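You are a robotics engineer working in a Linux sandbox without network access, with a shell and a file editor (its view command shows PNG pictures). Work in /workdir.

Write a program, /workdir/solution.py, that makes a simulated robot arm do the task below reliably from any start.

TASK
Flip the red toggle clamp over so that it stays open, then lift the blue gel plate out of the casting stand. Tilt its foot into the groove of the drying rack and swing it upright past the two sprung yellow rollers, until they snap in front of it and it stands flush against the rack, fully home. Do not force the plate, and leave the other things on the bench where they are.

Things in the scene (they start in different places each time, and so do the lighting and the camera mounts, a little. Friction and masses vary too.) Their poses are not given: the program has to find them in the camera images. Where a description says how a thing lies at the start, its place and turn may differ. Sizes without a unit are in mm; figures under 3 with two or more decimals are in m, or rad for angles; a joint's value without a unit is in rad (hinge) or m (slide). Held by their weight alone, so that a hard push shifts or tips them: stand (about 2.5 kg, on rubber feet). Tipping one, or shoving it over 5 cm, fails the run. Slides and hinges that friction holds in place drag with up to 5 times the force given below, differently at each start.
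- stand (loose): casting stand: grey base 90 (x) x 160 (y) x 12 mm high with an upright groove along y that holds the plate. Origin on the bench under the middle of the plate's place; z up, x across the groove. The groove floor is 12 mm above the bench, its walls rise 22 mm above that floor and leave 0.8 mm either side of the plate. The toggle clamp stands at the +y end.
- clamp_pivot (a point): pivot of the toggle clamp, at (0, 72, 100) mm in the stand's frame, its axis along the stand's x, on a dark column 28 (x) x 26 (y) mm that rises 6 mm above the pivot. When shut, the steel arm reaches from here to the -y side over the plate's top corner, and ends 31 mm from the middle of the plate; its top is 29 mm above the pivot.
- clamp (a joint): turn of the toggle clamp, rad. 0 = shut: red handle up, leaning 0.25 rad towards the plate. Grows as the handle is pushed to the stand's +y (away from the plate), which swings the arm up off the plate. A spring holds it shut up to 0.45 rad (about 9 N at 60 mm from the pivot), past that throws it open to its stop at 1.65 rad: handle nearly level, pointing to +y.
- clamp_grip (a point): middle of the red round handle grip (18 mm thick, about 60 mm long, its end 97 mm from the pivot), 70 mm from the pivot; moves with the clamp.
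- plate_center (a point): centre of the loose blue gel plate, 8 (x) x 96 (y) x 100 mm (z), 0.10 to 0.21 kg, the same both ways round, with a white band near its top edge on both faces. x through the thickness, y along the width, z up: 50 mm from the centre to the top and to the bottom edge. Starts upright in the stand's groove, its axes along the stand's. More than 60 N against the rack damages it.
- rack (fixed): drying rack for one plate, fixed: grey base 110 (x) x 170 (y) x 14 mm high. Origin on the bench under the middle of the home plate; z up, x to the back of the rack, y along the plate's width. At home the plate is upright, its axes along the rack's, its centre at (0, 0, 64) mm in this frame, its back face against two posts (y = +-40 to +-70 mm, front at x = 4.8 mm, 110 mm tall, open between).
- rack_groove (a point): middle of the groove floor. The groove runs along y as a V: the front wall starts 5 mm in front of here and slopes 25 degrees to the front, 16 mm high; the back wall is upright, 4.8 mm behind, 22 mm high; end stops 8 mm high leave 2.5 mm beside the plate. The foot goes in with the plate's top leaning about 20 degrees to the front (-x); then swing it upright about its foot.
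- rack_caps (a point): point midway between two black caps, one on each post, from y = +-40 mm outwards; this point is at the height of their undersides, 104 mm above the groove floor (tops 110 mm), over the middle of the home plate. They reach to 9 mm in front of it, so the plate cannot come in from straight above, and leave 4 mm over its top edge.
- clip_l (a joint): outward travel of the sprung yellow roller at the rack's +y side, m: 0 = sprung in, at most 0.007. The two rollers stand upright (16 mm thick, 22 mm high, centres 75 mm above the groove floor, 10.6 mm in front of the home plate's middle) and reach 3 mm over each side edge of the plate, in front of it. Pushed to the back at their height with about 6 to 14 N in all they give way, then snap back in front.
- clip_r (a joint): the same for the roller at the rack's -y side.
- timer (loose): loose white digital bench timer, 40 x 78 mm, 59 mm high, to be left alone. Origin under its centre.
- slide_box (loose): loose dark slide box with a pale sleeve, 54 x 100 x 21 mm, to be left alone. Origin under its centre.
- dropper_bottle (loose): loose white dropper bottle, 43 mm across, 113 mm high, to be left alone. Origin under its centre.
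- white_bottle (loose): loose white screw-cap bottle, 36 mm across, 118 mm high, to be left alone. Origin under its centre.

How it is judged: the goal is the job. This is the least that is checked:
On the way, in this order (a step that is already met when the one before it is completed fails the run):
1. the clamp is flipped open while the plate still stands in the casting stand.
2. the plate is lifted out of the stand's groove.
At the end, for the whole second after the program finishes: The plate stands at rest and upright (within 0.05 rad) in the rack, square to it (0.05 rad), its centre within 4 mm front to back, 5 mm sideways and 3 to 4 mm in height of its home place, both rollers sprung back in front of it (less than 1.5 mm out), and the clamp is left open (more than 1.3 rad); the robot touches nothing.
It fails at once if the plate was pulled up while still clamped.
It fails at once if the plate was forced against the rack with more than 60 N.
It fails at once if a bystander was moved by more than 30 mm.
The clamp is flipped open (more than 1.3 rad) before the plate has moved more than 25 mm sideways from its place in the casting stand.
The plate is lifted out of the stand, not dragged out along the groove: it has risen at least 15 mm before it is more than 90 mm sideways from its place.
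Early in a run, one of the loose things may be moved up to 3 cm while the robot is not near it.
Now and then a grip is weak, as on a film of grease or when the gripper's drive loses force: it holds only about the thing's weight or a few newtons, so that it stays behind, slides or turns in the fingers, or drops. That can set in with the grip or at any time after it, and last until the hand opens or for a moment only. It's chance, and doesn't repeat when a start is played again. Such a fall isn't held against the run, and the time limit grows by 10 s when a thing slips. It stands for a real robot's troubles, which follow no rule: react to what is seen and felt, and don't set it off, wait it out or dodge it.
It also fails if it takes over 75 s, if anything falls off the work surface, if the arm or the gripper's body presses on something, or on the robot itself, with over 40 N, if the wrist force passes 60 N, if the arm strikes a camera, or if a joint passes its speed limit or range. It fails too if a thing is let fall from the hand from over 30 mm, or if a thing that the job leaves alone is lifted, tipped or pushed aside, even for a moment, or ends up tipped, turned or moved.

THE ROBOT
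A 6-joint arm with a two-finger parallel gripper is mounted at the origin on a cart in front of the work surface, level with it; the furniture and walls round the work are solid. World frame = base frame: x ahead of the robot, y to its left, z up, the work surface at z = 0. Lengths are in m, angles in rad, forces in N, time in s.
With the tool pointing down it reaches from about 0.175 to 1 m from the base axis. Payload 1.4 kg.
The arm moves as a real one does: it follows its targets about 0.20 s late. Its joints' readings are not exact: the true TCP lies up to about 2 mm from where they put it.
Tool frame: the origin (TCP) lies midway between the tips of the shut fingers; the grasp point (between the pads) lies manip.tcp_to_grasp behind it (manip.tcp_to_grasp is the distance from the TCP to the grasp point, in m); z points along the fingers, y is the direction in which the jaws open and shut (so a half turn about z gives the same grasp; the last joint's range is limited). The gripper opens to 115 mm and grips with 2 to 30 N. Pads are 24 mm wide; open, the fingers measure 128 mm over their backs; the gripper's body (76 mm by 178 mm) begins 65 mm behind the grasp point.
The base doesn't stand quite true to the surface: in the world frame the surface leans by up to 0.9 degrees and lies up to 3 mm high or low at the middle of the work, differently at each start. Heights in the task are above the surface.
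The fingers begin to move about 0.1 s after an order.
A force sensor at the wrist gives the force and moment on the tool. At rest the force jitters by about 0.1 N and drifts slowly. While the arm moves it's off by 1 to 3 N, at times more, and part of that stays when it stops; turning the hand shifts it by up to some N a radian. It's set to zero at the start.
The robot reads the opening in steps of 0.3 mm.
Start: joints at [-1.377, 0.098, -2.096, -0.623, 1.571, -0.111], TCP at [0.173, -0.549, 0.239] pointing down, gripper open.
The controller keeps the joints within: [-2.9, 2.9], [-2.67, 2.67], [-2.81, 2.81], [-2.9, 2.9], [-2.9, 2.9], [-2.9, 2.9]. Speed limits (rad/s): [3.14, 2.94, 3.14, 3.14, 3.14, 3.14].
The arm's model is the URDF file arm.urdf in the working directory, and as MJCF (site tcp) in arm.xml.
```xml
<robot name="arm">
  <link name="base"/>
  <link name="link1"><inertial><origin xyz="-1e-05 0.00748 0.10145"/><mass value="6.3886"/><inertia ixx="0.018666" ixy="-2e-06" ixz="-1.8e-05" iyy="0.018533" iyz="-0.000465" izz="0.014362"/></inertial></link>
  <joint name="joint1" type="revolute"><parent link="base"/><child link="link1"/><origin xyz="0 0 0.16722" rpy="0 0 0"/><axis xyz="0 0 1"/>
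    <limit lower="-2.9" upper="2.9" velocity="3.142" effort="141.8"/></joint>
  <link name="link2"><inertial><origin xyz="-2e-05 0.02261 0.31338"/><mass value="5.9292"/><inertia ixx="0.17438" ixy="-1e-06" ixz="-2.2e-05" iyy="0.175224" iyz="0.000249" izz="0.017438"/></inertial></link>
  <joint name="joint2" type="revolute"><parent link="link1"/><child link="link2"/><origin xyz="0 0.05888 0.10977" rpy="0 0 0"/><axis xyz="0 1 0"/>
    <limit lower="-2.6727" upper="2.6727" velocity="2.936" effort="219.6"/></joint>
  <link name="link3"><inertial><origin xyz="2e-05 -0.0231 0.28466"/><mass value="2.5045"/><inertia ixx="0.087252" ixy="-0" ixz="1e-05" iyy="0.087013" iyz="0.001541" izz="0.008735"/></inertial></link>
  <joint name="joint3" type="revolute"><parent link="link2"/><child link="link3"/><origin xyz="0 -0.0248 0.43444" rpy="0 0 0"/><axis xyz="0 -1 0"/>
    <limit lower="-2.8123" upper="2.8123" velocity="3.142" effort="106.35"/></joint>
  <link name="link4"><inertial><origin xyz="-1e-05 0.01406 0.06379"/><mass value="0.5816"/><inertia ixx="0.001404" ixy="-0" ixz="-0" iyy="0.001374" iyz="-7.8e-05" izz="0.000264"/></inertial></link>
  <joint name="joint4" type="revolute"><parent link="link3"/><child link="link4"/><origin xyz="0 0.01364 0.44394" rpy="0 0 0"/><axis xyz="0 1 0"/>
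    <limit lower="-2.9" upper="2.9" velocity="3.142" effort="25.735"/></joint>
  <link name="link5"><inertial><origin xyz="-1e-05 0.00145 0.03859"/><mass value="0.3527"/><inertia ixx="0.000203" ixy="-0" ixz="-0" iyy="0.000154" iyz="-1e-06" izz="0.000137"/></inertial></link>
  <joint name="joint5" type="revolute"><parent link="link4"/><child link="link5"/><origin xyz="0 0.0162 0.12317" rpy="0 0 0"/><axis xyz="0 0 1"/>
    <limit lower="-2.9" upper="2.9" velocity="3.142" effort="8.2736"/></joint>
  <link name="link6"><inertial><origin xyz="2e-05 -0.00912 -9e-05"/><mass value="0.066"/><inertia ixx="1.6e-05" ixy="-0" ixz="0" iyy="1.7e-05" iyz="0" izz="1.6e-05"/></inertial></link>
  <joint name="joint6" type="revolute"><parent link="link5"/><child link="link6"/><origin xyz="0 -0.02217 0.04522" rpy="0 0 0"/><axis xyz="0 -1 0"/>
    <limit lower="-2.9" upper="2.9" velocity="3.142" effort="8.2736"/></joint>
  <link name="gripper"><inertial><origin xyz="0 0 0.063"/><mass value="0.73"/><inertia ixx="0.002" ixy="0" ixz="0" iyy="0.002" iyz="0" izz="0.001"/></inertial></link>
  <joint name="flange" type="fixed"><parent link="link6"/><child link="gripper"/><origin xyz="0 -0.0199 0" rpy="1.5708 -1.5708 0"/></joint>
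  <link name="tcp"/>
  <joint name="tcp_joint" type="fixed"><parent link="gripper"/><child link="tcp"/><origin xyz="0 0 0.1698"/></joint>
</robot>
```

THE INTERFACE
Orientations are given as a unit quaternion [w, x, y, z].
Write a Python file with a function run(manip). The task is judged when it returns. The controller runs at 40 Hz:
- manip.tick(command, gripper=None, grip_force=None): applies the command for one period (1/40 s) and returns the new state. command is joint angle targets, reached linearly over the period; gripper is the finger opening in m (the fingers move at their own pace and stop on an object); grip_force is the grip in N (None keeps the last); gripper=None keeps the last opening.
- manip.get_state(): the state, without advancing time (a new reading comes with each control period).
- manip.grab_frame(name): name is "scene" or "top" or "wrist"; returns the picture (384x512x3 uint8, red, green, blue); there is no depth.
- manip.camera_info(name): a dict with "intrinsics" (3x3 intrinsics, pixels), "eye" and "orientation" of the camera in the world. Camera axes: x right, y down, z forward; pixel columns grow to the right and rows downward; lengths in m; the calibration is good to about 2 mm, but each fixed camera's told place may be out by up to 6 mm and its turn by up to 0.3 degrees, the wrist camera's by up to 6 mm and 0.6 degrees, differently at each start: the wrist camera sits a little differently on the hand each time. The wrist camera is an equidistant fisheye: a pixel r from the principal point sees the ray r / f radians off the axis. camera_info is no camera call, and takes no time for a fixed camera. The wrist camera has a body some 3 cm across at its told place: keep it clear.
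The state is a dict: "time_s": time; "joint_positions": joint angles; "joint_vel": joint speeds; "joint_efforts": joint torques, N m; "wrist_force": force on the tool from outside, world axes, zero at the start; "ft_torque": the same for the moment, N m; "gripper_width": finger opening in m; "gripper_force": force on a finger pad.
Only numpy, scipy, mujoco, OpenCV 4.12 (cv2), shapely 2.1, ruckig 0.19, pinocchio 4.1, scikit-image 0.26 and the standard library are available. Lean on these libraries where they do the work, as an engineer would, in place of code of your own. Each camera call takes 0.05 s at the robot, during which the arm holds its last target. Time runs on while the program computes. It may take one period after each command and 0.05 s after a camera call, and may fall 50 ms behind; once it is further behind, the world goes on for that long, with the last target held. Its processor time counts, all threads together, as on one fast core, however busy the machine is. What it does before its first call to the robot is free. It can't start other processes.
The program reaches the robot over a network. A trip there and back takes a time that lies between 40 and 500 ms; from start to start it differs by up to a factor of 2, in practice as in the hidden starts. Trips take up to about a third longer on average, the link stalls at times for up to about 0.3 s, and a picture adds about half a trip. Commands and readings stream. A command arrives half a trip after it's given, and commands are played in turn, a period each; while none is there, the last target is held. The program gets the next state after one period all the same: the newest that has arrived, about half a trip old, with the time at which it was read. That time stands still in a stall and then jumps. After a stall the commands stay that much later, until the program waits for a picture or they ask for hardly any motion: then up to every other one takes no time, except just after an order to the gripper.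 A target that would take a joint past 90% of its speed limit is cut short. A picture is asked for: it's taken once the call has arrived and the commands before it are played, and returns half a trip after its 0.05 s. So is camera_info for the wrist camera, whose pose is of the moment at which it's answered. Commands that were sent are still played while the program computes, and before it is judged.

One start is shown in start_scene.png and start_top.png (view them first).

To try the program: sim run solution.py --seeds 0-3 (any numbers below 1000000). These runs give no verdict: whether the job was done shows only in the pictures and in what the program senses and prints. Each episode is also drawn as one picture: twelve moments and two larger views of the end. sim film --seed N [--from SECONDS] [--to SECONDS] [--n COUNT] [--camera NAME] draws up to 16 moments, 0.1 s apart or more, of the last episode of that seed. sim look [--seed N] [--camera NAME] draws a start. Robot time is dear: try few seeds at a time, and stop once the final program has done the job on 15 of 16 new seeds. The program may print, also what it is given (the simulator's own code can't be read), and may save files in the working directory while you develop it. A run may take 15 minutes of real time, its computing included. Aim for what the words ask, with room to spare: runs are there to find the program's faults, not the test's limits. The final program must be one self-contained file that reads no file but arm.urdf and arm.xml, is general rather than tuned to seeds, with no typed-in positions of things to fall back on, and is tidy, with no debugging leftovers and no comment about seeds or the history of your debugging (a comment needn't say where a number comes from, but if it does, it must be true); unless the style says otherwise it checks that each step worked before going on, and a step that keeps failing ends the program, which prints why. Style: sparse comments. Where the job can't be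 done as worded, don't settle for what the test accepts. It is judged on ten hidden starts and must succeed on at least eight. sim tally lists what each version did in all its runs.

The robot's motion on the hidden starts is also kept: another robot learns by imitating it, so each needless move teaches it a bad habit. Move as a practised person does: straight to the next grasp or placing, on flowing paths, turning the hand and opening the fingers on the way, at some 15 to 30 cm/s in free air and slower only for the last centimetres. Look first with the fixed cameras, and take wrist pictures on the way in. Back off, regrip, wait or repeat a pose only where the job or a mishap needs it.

View /workdir/start_scene.png

View /workdir/start_top.png

```bash
cd /workdir; ls -la; cat arm.xml; sim --help; sim run --help; sim look --help; sim film --help; nproc; python -V
```

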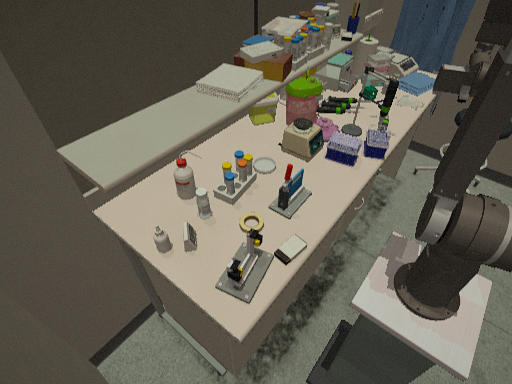

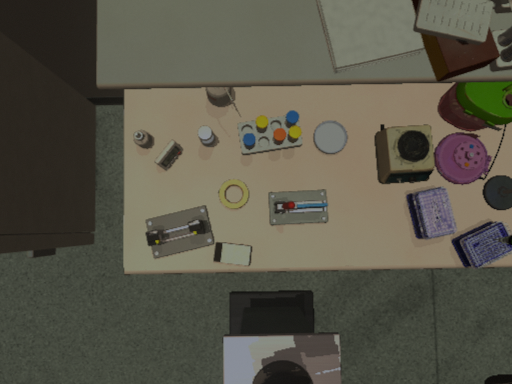

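```text
total 600
drwxr-xr-x  3 agent agent   4096 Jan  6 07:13 .
drwxr-xr-x 23 root  root    4096 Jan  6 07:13 ..
-rw-r--r--  1 agent agent   3050 Jan  1  1970 arm.urdf
-rw-r--r--  1 agent agent   2087 Jan  1  1970 arm.xml
drwxr-xr-x  2 agent agent   4096 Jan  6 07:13 pics
-rw-r--r--  1 agent agent 349008 Jan  1  1970 start_scene.png
-rw-r--r--  1 agent agent 237589 Jan  1  1970 start_top.png
<mujoco model="arm">
  <compiler angle="radian" eulerseq="XYZ"/>
  <worldbody>
    <body name="link1" pos="0 0 0.16722" euler="0 0 0">
      <joint name="joint1" axis="0 0 1" range="-2.9 2.9" armature="4.1"/>
      <inertial pos="-1e-05 0.00748 0.10145" mass="6.3886" fullinertia="0.018666 0.018533 0.014362 -2e-06 -1.8e-05 -0.000465"/>
      <body name="link2" pos="0 0.05888 0.10977" euler="0 0 0">
        <joint name="joint2" axis="0 1 0" range="-2.6727 2.6727" armature="10.9"/>
        <inertial pos="-2e-05 0.02261 0.31338" mass="5.9292" fullinertia="0.17438 0.175224 0.017438 -1e-06 -2.2e-05 0.000249"/>
        <body name="link3" pos="0 -0.0248 0.43444" euler="0 0 0">
          <joint name="joint3" axis="0 -1 0" range="-2.8123 2.8123" armature="3.72"/>
          <inertial pos="2e-05 -0.0231 0.28466" mass="2.5045" fullinertia="0.087252 0.087013 0.008735 -0 1e-05 0.001541"/>
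          <body name="link4" pos="0 0.01364 0.44394" euler="0 0 0">
            <joint name="joint4" axis="0 1 0" range="-2.9 2.9" armature="0.237"/>
            <inertial pos="-1e-05 0.01406 0.06379" mass="0.5816" fullinertia="0.001404 0.001374 0.000264 -0 -0 -7.8e-05"/>
            <body name="link5" pos="0 0.0162 0.12317" euler="0 0 0">
              <joint name="joint5" axis="0 0 1" range="-2.9 2.9" armature="0.0234"/>
              <inertial pos="-1e-05 0.00145 0.03859" mass="0.3527" fullinertia="0.000203 0.000154 0.000137 -0 -0 -1e-06"/>
              <body name="link6" pos="0 -0.02217 0.04522" euler="0 0 0">
                <joint name="joint6" axis="0 -1 0" range="-2.9 2.9" armature="0.0195"/>
                <inertial pos="2e-05 -0.00912 -9e-05" mass="0.066" fullinertia="1.6e-05 1.7e-05 1.6e-05 -0 0 0"/>
                <body name="gripper" pos="0 -0.0199 0" euler="1.5708 -1.5708 0">
                  <inertial pos="0 0 0.063" mass="0.73" diaginertia="0.002 0.002 0.001"/>
                  <site name="tcp" pos="0 0 0.1698"/>
                </body>
              </body>
            </body>
          </body>
        </body>
      </body>
    </body>
  </worldbody>
</mujoco>usage: sim [-h] {run,look,film,tally} ...

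positional arguments:
  {run,look,film,tally}

options:
  -h, --help            show this help message and exit
usage: sim run [-h] [--seeds SEEDS] [--film] program

positional arguments:
  program

options:
  -h, --help     show this help message and exit
  --seeds SEEDS
  --film
usage: sim look [-h] [--seed SEED] [--camera CAMERA]

options:
  -h, --help       show this help message and exit
  --seed SEED
  --camera CAMERA
usage: sim film [-h] [--seed SEED] [--from START] [--to STOP] [--n N]
                [--camera CAMERA]

options:
  -h, --help       show this help message and exit
  --seed SEED
  --from START
  --to STOP
  --n N
  --camera CAMERA
4
Python 3.13.15
```

```bash
cd /workdir; for s in 0 1 2; do for c in scene top wrist; do sim look --seed $s --camera $c; done; done; ls pics; sim tally
```

```text
picture: /workdir/pics/look_1.png
picture: /workdir/pics/look_2.png
picture: /workdir/pics/look_3.png
picture: /workdir/pics/look_4.png
picture: /workdir/pics/look_5.png
picture: /workdir/pics/look_6.png
picture: /workdir/pics/look_7.png
picture: /workdir/pics/look_8.png
picture: /workdir/pics/look_9.png
look_1.png
look_2.png
look_3.png
look_4.png
look_5.png
look_6.png
look_7.png
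look_8.png
look_9.png
no runs yet
```

```bash
cd /workdir; python -c "
import cv2,numpy as np
im=[cv2.imread(f'pics/look_{i}.png') for i in range(1,10)]
print(im[0].shape)
cv2.imwrite('m.png',np.vstack([np.hstack(im[i*3:i*3+3]) for i in range(3)]))
a=cv2.imread('start_top.png')[170:290,120:360]; b=cv2.imread('start_scene.png')[150:310,190:350]
cv2.imwrite('z1.png',cv2.resize(a,None,fx=6,fy=6,interpolation=cv2.INTER_CUBIC))
cv2.imwrite('z2.png',cv2.resize(b,None,fx=6,fy=6,interpolation=cv2.INTER_CUBIC))
"
```

View /workdir/m.png

View /workdir/z1.png

View /workdir/z2.png

```text
(384, 512, 3)
```

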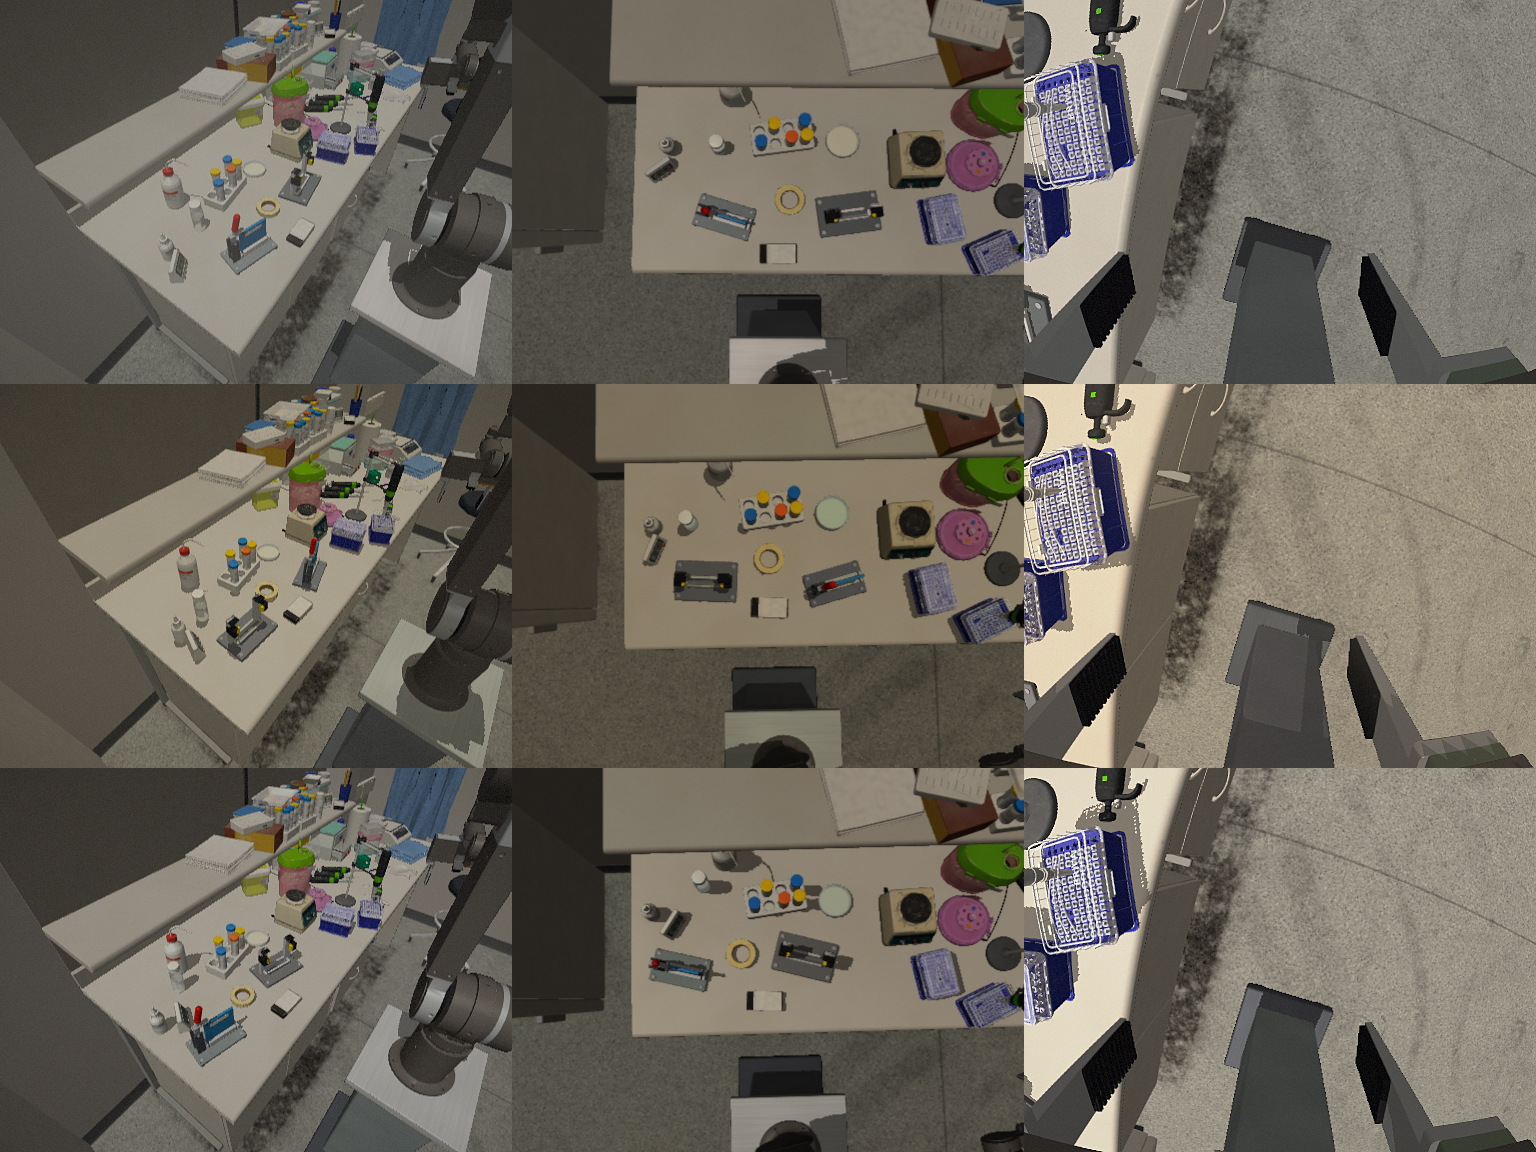

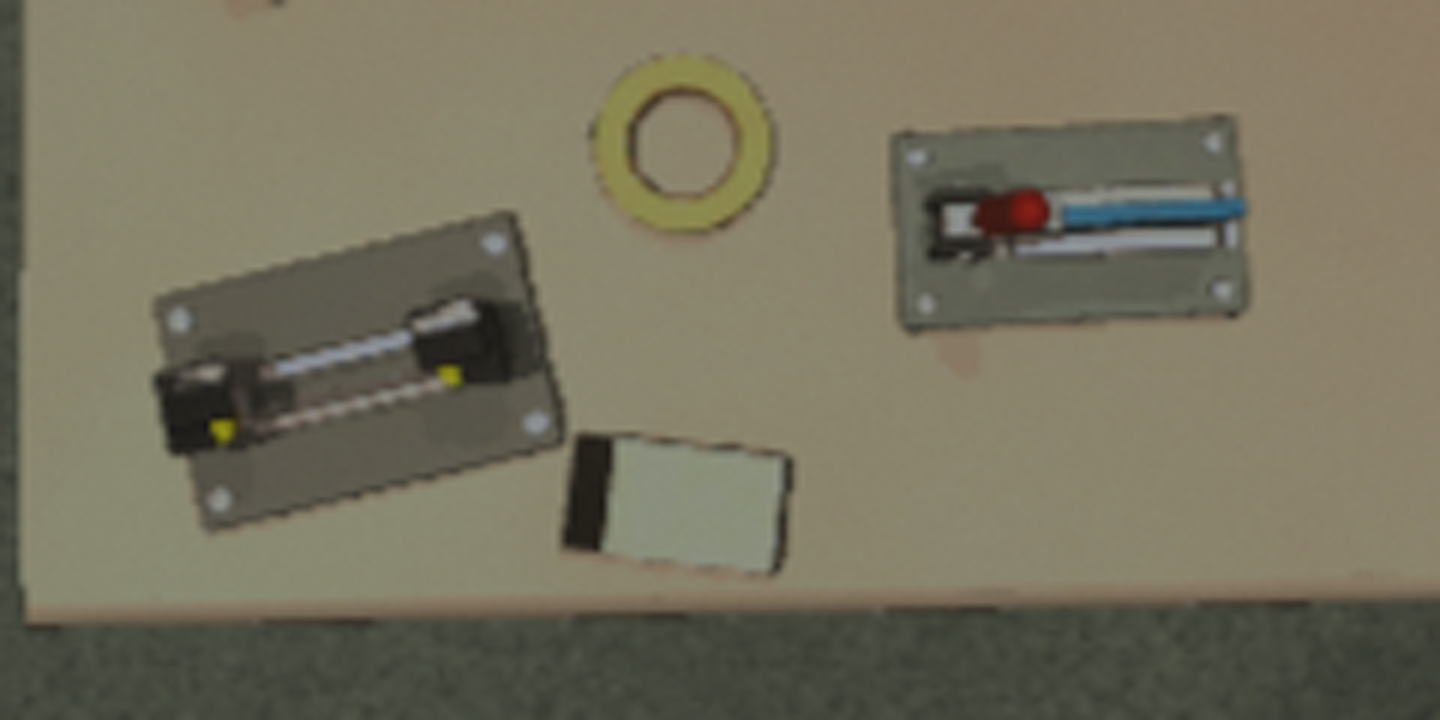

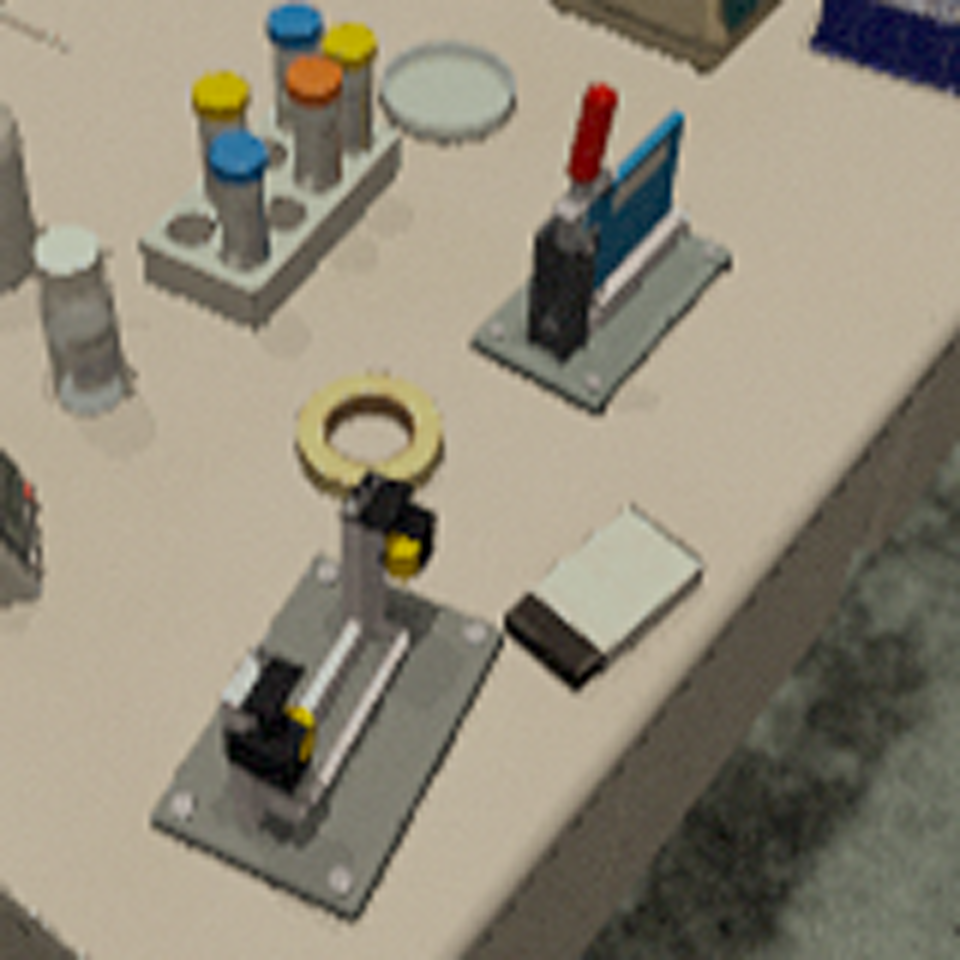

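```bash
cd /workdir; for s in $(seq 3 18); do sim look --seed $s --camera top; done >/dev/null; python -c "
import cv2,numpy as np
im=[cv2.imread(f'pics/look_{i}.png')[60:300,90:474] for i in range(10,26)]
cv2.imwrite('m.png',np.vstack([np.hstack(im[i*4:i*4+4]) for i in range(4)]))"
mkdir -p data; cat > probe0.py <<'E'
import numpy as np, pickle, cv2
def run(m):
    print([a for a in dir(m) if not a.startswith('_')], m.tcp_to_grasp)
    s=m.get_state(); print(s)
    for c in ('scene','top','wrist'):
        print(c,m.camera_info(c), m.get_state()['time_s'])
        cv2.imwrite(f'data/p0_{c}.png',m.grab_frame(c)[...,::-1]); print(m.get_state()['time_s'])
    for i in range(5):
        s=m.tick(s['joint_positions']); print(s['time_s'],s['joint_positions'])
E
sim run probe0.py --seeds 0
```

View /workdir/m.png

```text
seed 0: ran (1.96 s)
  peaks (forces smoothed over 0.04 s; joint_speed as a share of its limit): {'wrist_N': 0.03, 'joint_speed': 0.0}
  printed:
    ['IKError', 'camera_info', 'get_state', 'grab_frame', 'tcp_to_grasp', 'tick'] 0.0115
    {'time_s': 0.0, 'joint_positions': array([-1.37741022,  0.09791346, -2.09570275, -0.62241159,  1.57080135,
           -0.11143288]), 'joint_vel': array([ 1.99835355e-04, -4.56636437e-04, -9.38270769e-04, -9.87314526e-04,
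           -8.42554012e-04,  8.39984930e-05]), 'joint_efforts': array([-4.95031604e-02, -2.07694633e+01,  1.53442838e+01, -2.31621245e+00,
           -8.13900325e-03,  1.24176497e-02]), 'wrist_force': array([0., 0., 0.]), 'ft_torque': array([-3.69365339e-05, -5.19708832e-04,  3.14377277e-04]), 'gripper_force': 0.0, 'gripper_width': 0.115236}
    scene {'intrinsics': array([[298.24166214,   0.        , 257.53290797],
           [  0.        , 298.24166214, 191.06836867],
           [  0.        ,   0.        ,   1.        ]]), 'eye': array([0.13308624, 0.58104463, 0.79618728]), 'orientation': array([ 0.12480897, -0.27362923,  0.88289684, -0.36061467])} 0.0
    0.1167
    top {'intrinsics': array([[514.32739706,   0.        , 250.93830907],
           [  0.        , 514.32739706, 182.81454998],
           [  0.        ,   0.        ,   1.        ]]), 'eye': array([0.44010751, 0.06069166, 1.43228819]), 'orientation': array([-0.03582356,  0.7071427 , -0.70547779,  0.03109595])} 0.1167
    0.2417
    wrist {'intrinsics': array([[349.18159742,   0.        , 258.65178033],
           [  0.        , 349.18159742, 200.24093655],
           [  0.        ,   0.        ,   1.        ]]), 'eye': array([ 0.17596827, -0.6318147 ,  0.38803554]), 'orientation': array([-0.02321119, -0.14967469,  0.97679008,  0.15145916])} 0.3417
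    0.4667
    0.5 [-1.37737949  0.09790329 -2.09570676 -0.62241486  1.57081284 -0.11141693]
    0.525 [-1.37738388  0.09791424 -2.09569919 -0.6224023   1.57078437 -0.11139138]
    0.55 [-1.3773827   0.09789579 -2.09570312 -0.622412    1.57077752 -0.11139453]
    0.575 [-1.37740011  0.0978931  -2.09570922 -0.6224232   1.57076456 -0.11140411]
    0.5917 [-1.37738175  0.09789153 -2.09570394 -0.62240719  1.57079641 -0.11140047]
seed 0 drawn, picture: /workdir/pics/film_1_0.png
1 run
```

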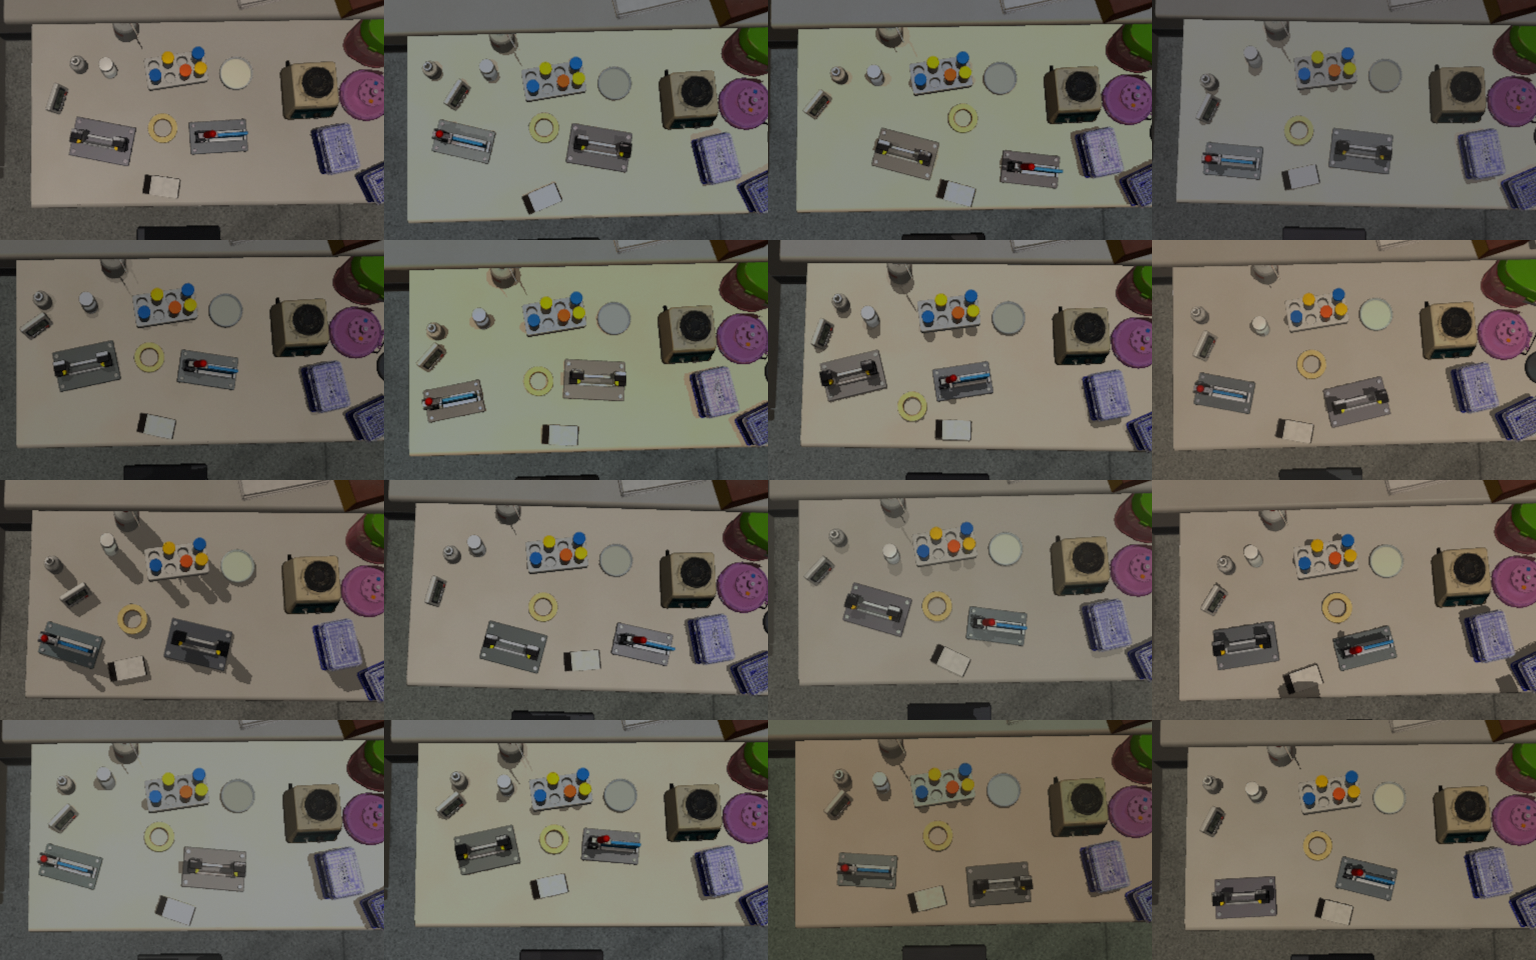

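```bash
cd /workdir; cat > kin.py <<'E'
import numpy as np, mujoco
from scipy.spatial.transform import Rotation as Rot
M=mujoco.MjModel.from_xml_path('arm.xml'); D=mujoco.MjData(M)
def pose(R=None,p=(0,0,0)):
    T=np.eye(4); T[:3,3]=p
    if R is not None: T[:3,:3]=R
    return T
def rot(v): return Rot.from_rotvec(v).as_matrix()
def fk(q):
    D.qpos[:]=q; mujoco.mj_kinematics(M,D)
    return pose(D.site_xmat[0].reshape(3,3),D.site_xpos[0])
def ik(T,q):
    q=np.array(q,float); J=np.zeros((6,6))
    for _ in range(50):
        F=fk(q); e=np.r_[T[:3,3]-F[:3,3],Rot.from_matrix(T[:3,:3]@F[:3,:3].T).as_rotvec()]
        if np.abs(e).max()<1e-6: break
        mujoco.mj_comPos(M,D); mujoco.mj_jacSite(M,D,J[:3],J[3:],0)
        d=np.linalg.solve(J.T@J+1e-6*np.eye(6),J.T@e); q+=d*min(1,.3/np.abs(d).max())
    return q
def campose(i):
    return pose(Rot.from_quat(i['orientation'],scalar_first=True).as_matrix(),i['eye'])
E
python -c "
from kin import *
np.set_printoptions(precision=4,suppress=True)
q=[-1.37741022,  0.09791346, -2.09570275, -0.62241159,  1.57080135,-0.11143288]
T=fk(q);print(T)
C=campose({'eye':[ 0.17596827, -0.6318147 ,  0.38803554], 'orientation': [-0.02321119, -0.14967469,  0.97679008,  0.15145916]})
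print(np.linalg.inv(T)@C)
C=campose({'eye':[0.44010751, 0.06069166, 1.43228819], 'orientation': [-0.03582356,  0.7071427 , -0.70547779,  0.03109595]})
for u,v in [(213,216),(338,213),(130,270),(480,200),(420,60)]:
  d=C[:3,:3]@[(u-250.9)/514.3,(v-182.8)/514.3,1]; print(C[:3,3]+d*(0.013-C[2,3])/d[2])
for y in (-.15,.1,.4):
 for x in (.33,.5):
  for t in (0,.4):
   for s in (1,-1):
    R=rot([0,-t,0])@np.array([[0,s,0],[s,0,0],[0,0,-1.]])
    print(x,y,t,s,ik(pose(R,[x,y,.12]),[0,.2,-2,-.8,1.57,1.2 if s<0 else -1.2]))
"
```

View /workdir/pics/film_1_0.png

```text
[[ 0.3001 -0.9539 -0.0001  0.1725]
 [-0.9539 -0.3001  0.0004 -0.5484]
 [-0.0004 -0.0001 -1.      0.2384]
 [ 0.      0.      0.      1.    ]]
[[-0.0007 -0.9532 -0.3024  0.0805]
 [ 1.     -0.0007 -0.0002  0.0217]
 [-0.0001 -0.3024  0.9532 -0.1496]
 [ 0.      0.      0.      1.    ]]
[0.4827 0.1746 0.013 ]
[ 0.4918 -0.1697  0.013 ]
[0.3349 0.4001 0.013 ]
[ 0.5286 -0.561   0.013 ]
[ 0.925  -0.4073  0.013 ]
0.33 -0.15 0 1 [-0.6039 -0.1056 -2.6915 -1.0151  1.5708 -2.1747]
0.33 -0.15 0 -1 [-0.6039 -0.1056 -2.6915 -1.0151  1.5708  0.9669]
0.33 -0.15 0.4 1 [-0.7676  0.1505 -2.8646 -1.7396  1.8446 -2.2974]
0.33 -0.15 0.4 -1 [-0.7676  0.1505 -2.8646 -1.7396  1.8446  0.8442]
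0.5 -0.15 0 1 [-0.4142  0.2344 -2.3123 -0.9759  1.5708 -1.985 ]
0.5 -0.15 0 -1 [-0.4142  0.2344 -2.3123 -0.9759  1.5708  1.1566]
0.5 -0.15 0.4 1 [-0.4895  0.3683 -2.4883 -1.6429  1.7549 -2.027 ]
0.5 -0.15 0.4 -1 [-0.4895  0.3683 -2.4883 -1.6429  1.7549  1.1146]
0.33 0.1 0 1 [ 0.1078 -0.1584 -2.7316 -1.0023  1.5708 -1.463 ]
0.33 0.1 0 -1 [ 0.1078 -0.1584 -2.7315 -1.0023  1.5708  1.6786]
0.33 0.1 0.4 1 [ 0.1422  0.287  -2.8977 -2.0103  1.5156 -1.4397]
0.33 0.1 0.4 -1 [ 0.1422  0.287  -2.8977 -2.0103  1.5156  1.7019]
0.5 0.1 0 1 [ 0.0717  0.2129 -2.3422 -0.9843  1.5708 -1.4991]
0.5 0.1 0 -1 [ 0.0717  0.2129 -2.3422 -0.9843  1.5708  1.6425]
0.5 0.1 0.4 1 [ 0.0856  0.3804 -2.5154 -1.7237  1.5375 -1.4919]
0.5 0.1 0.4 -1 [ 0.0856  0.3804 -2.5154 -1.7237  1.5375  1.6497]
0.33 0.4 0 1 [ 0.7574  0.2283 -2.3209 -0.9784  1.5708 -0.8134]
0.33 0.4 0 -1 [ 0.7574  0.2283 -2.3209 -0.9784  1.5708  2.3282]
0.33 0.4 0.4 1 [ 0.8804  0.3417 -2.4364 -1.4704  1.2658 -0.731 ]
0.33 0.4 0.4 -1 [ 0.8804  0.3417 -2.4364 -1.4704  1.2659  2.4105]
0.5 0.4 0 1 [ 0.5747  0.4336 -2.0074 -0.8702  1.5708 -0.9961]
0.5 0.4 0 -1 [ 0.5747  0.4336 -2.0074 -0.8702  1.5708  2.1455]
0.5 0.4 0.4 1 [ 0.6532  0.5094 -2.1569 -1.4194  1.3319 -0.9568]
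0.5 0.4 0.4 -1 [ 0.6532  0.5094 -2.1569 -1.4194  1.3319  2.1848]
```

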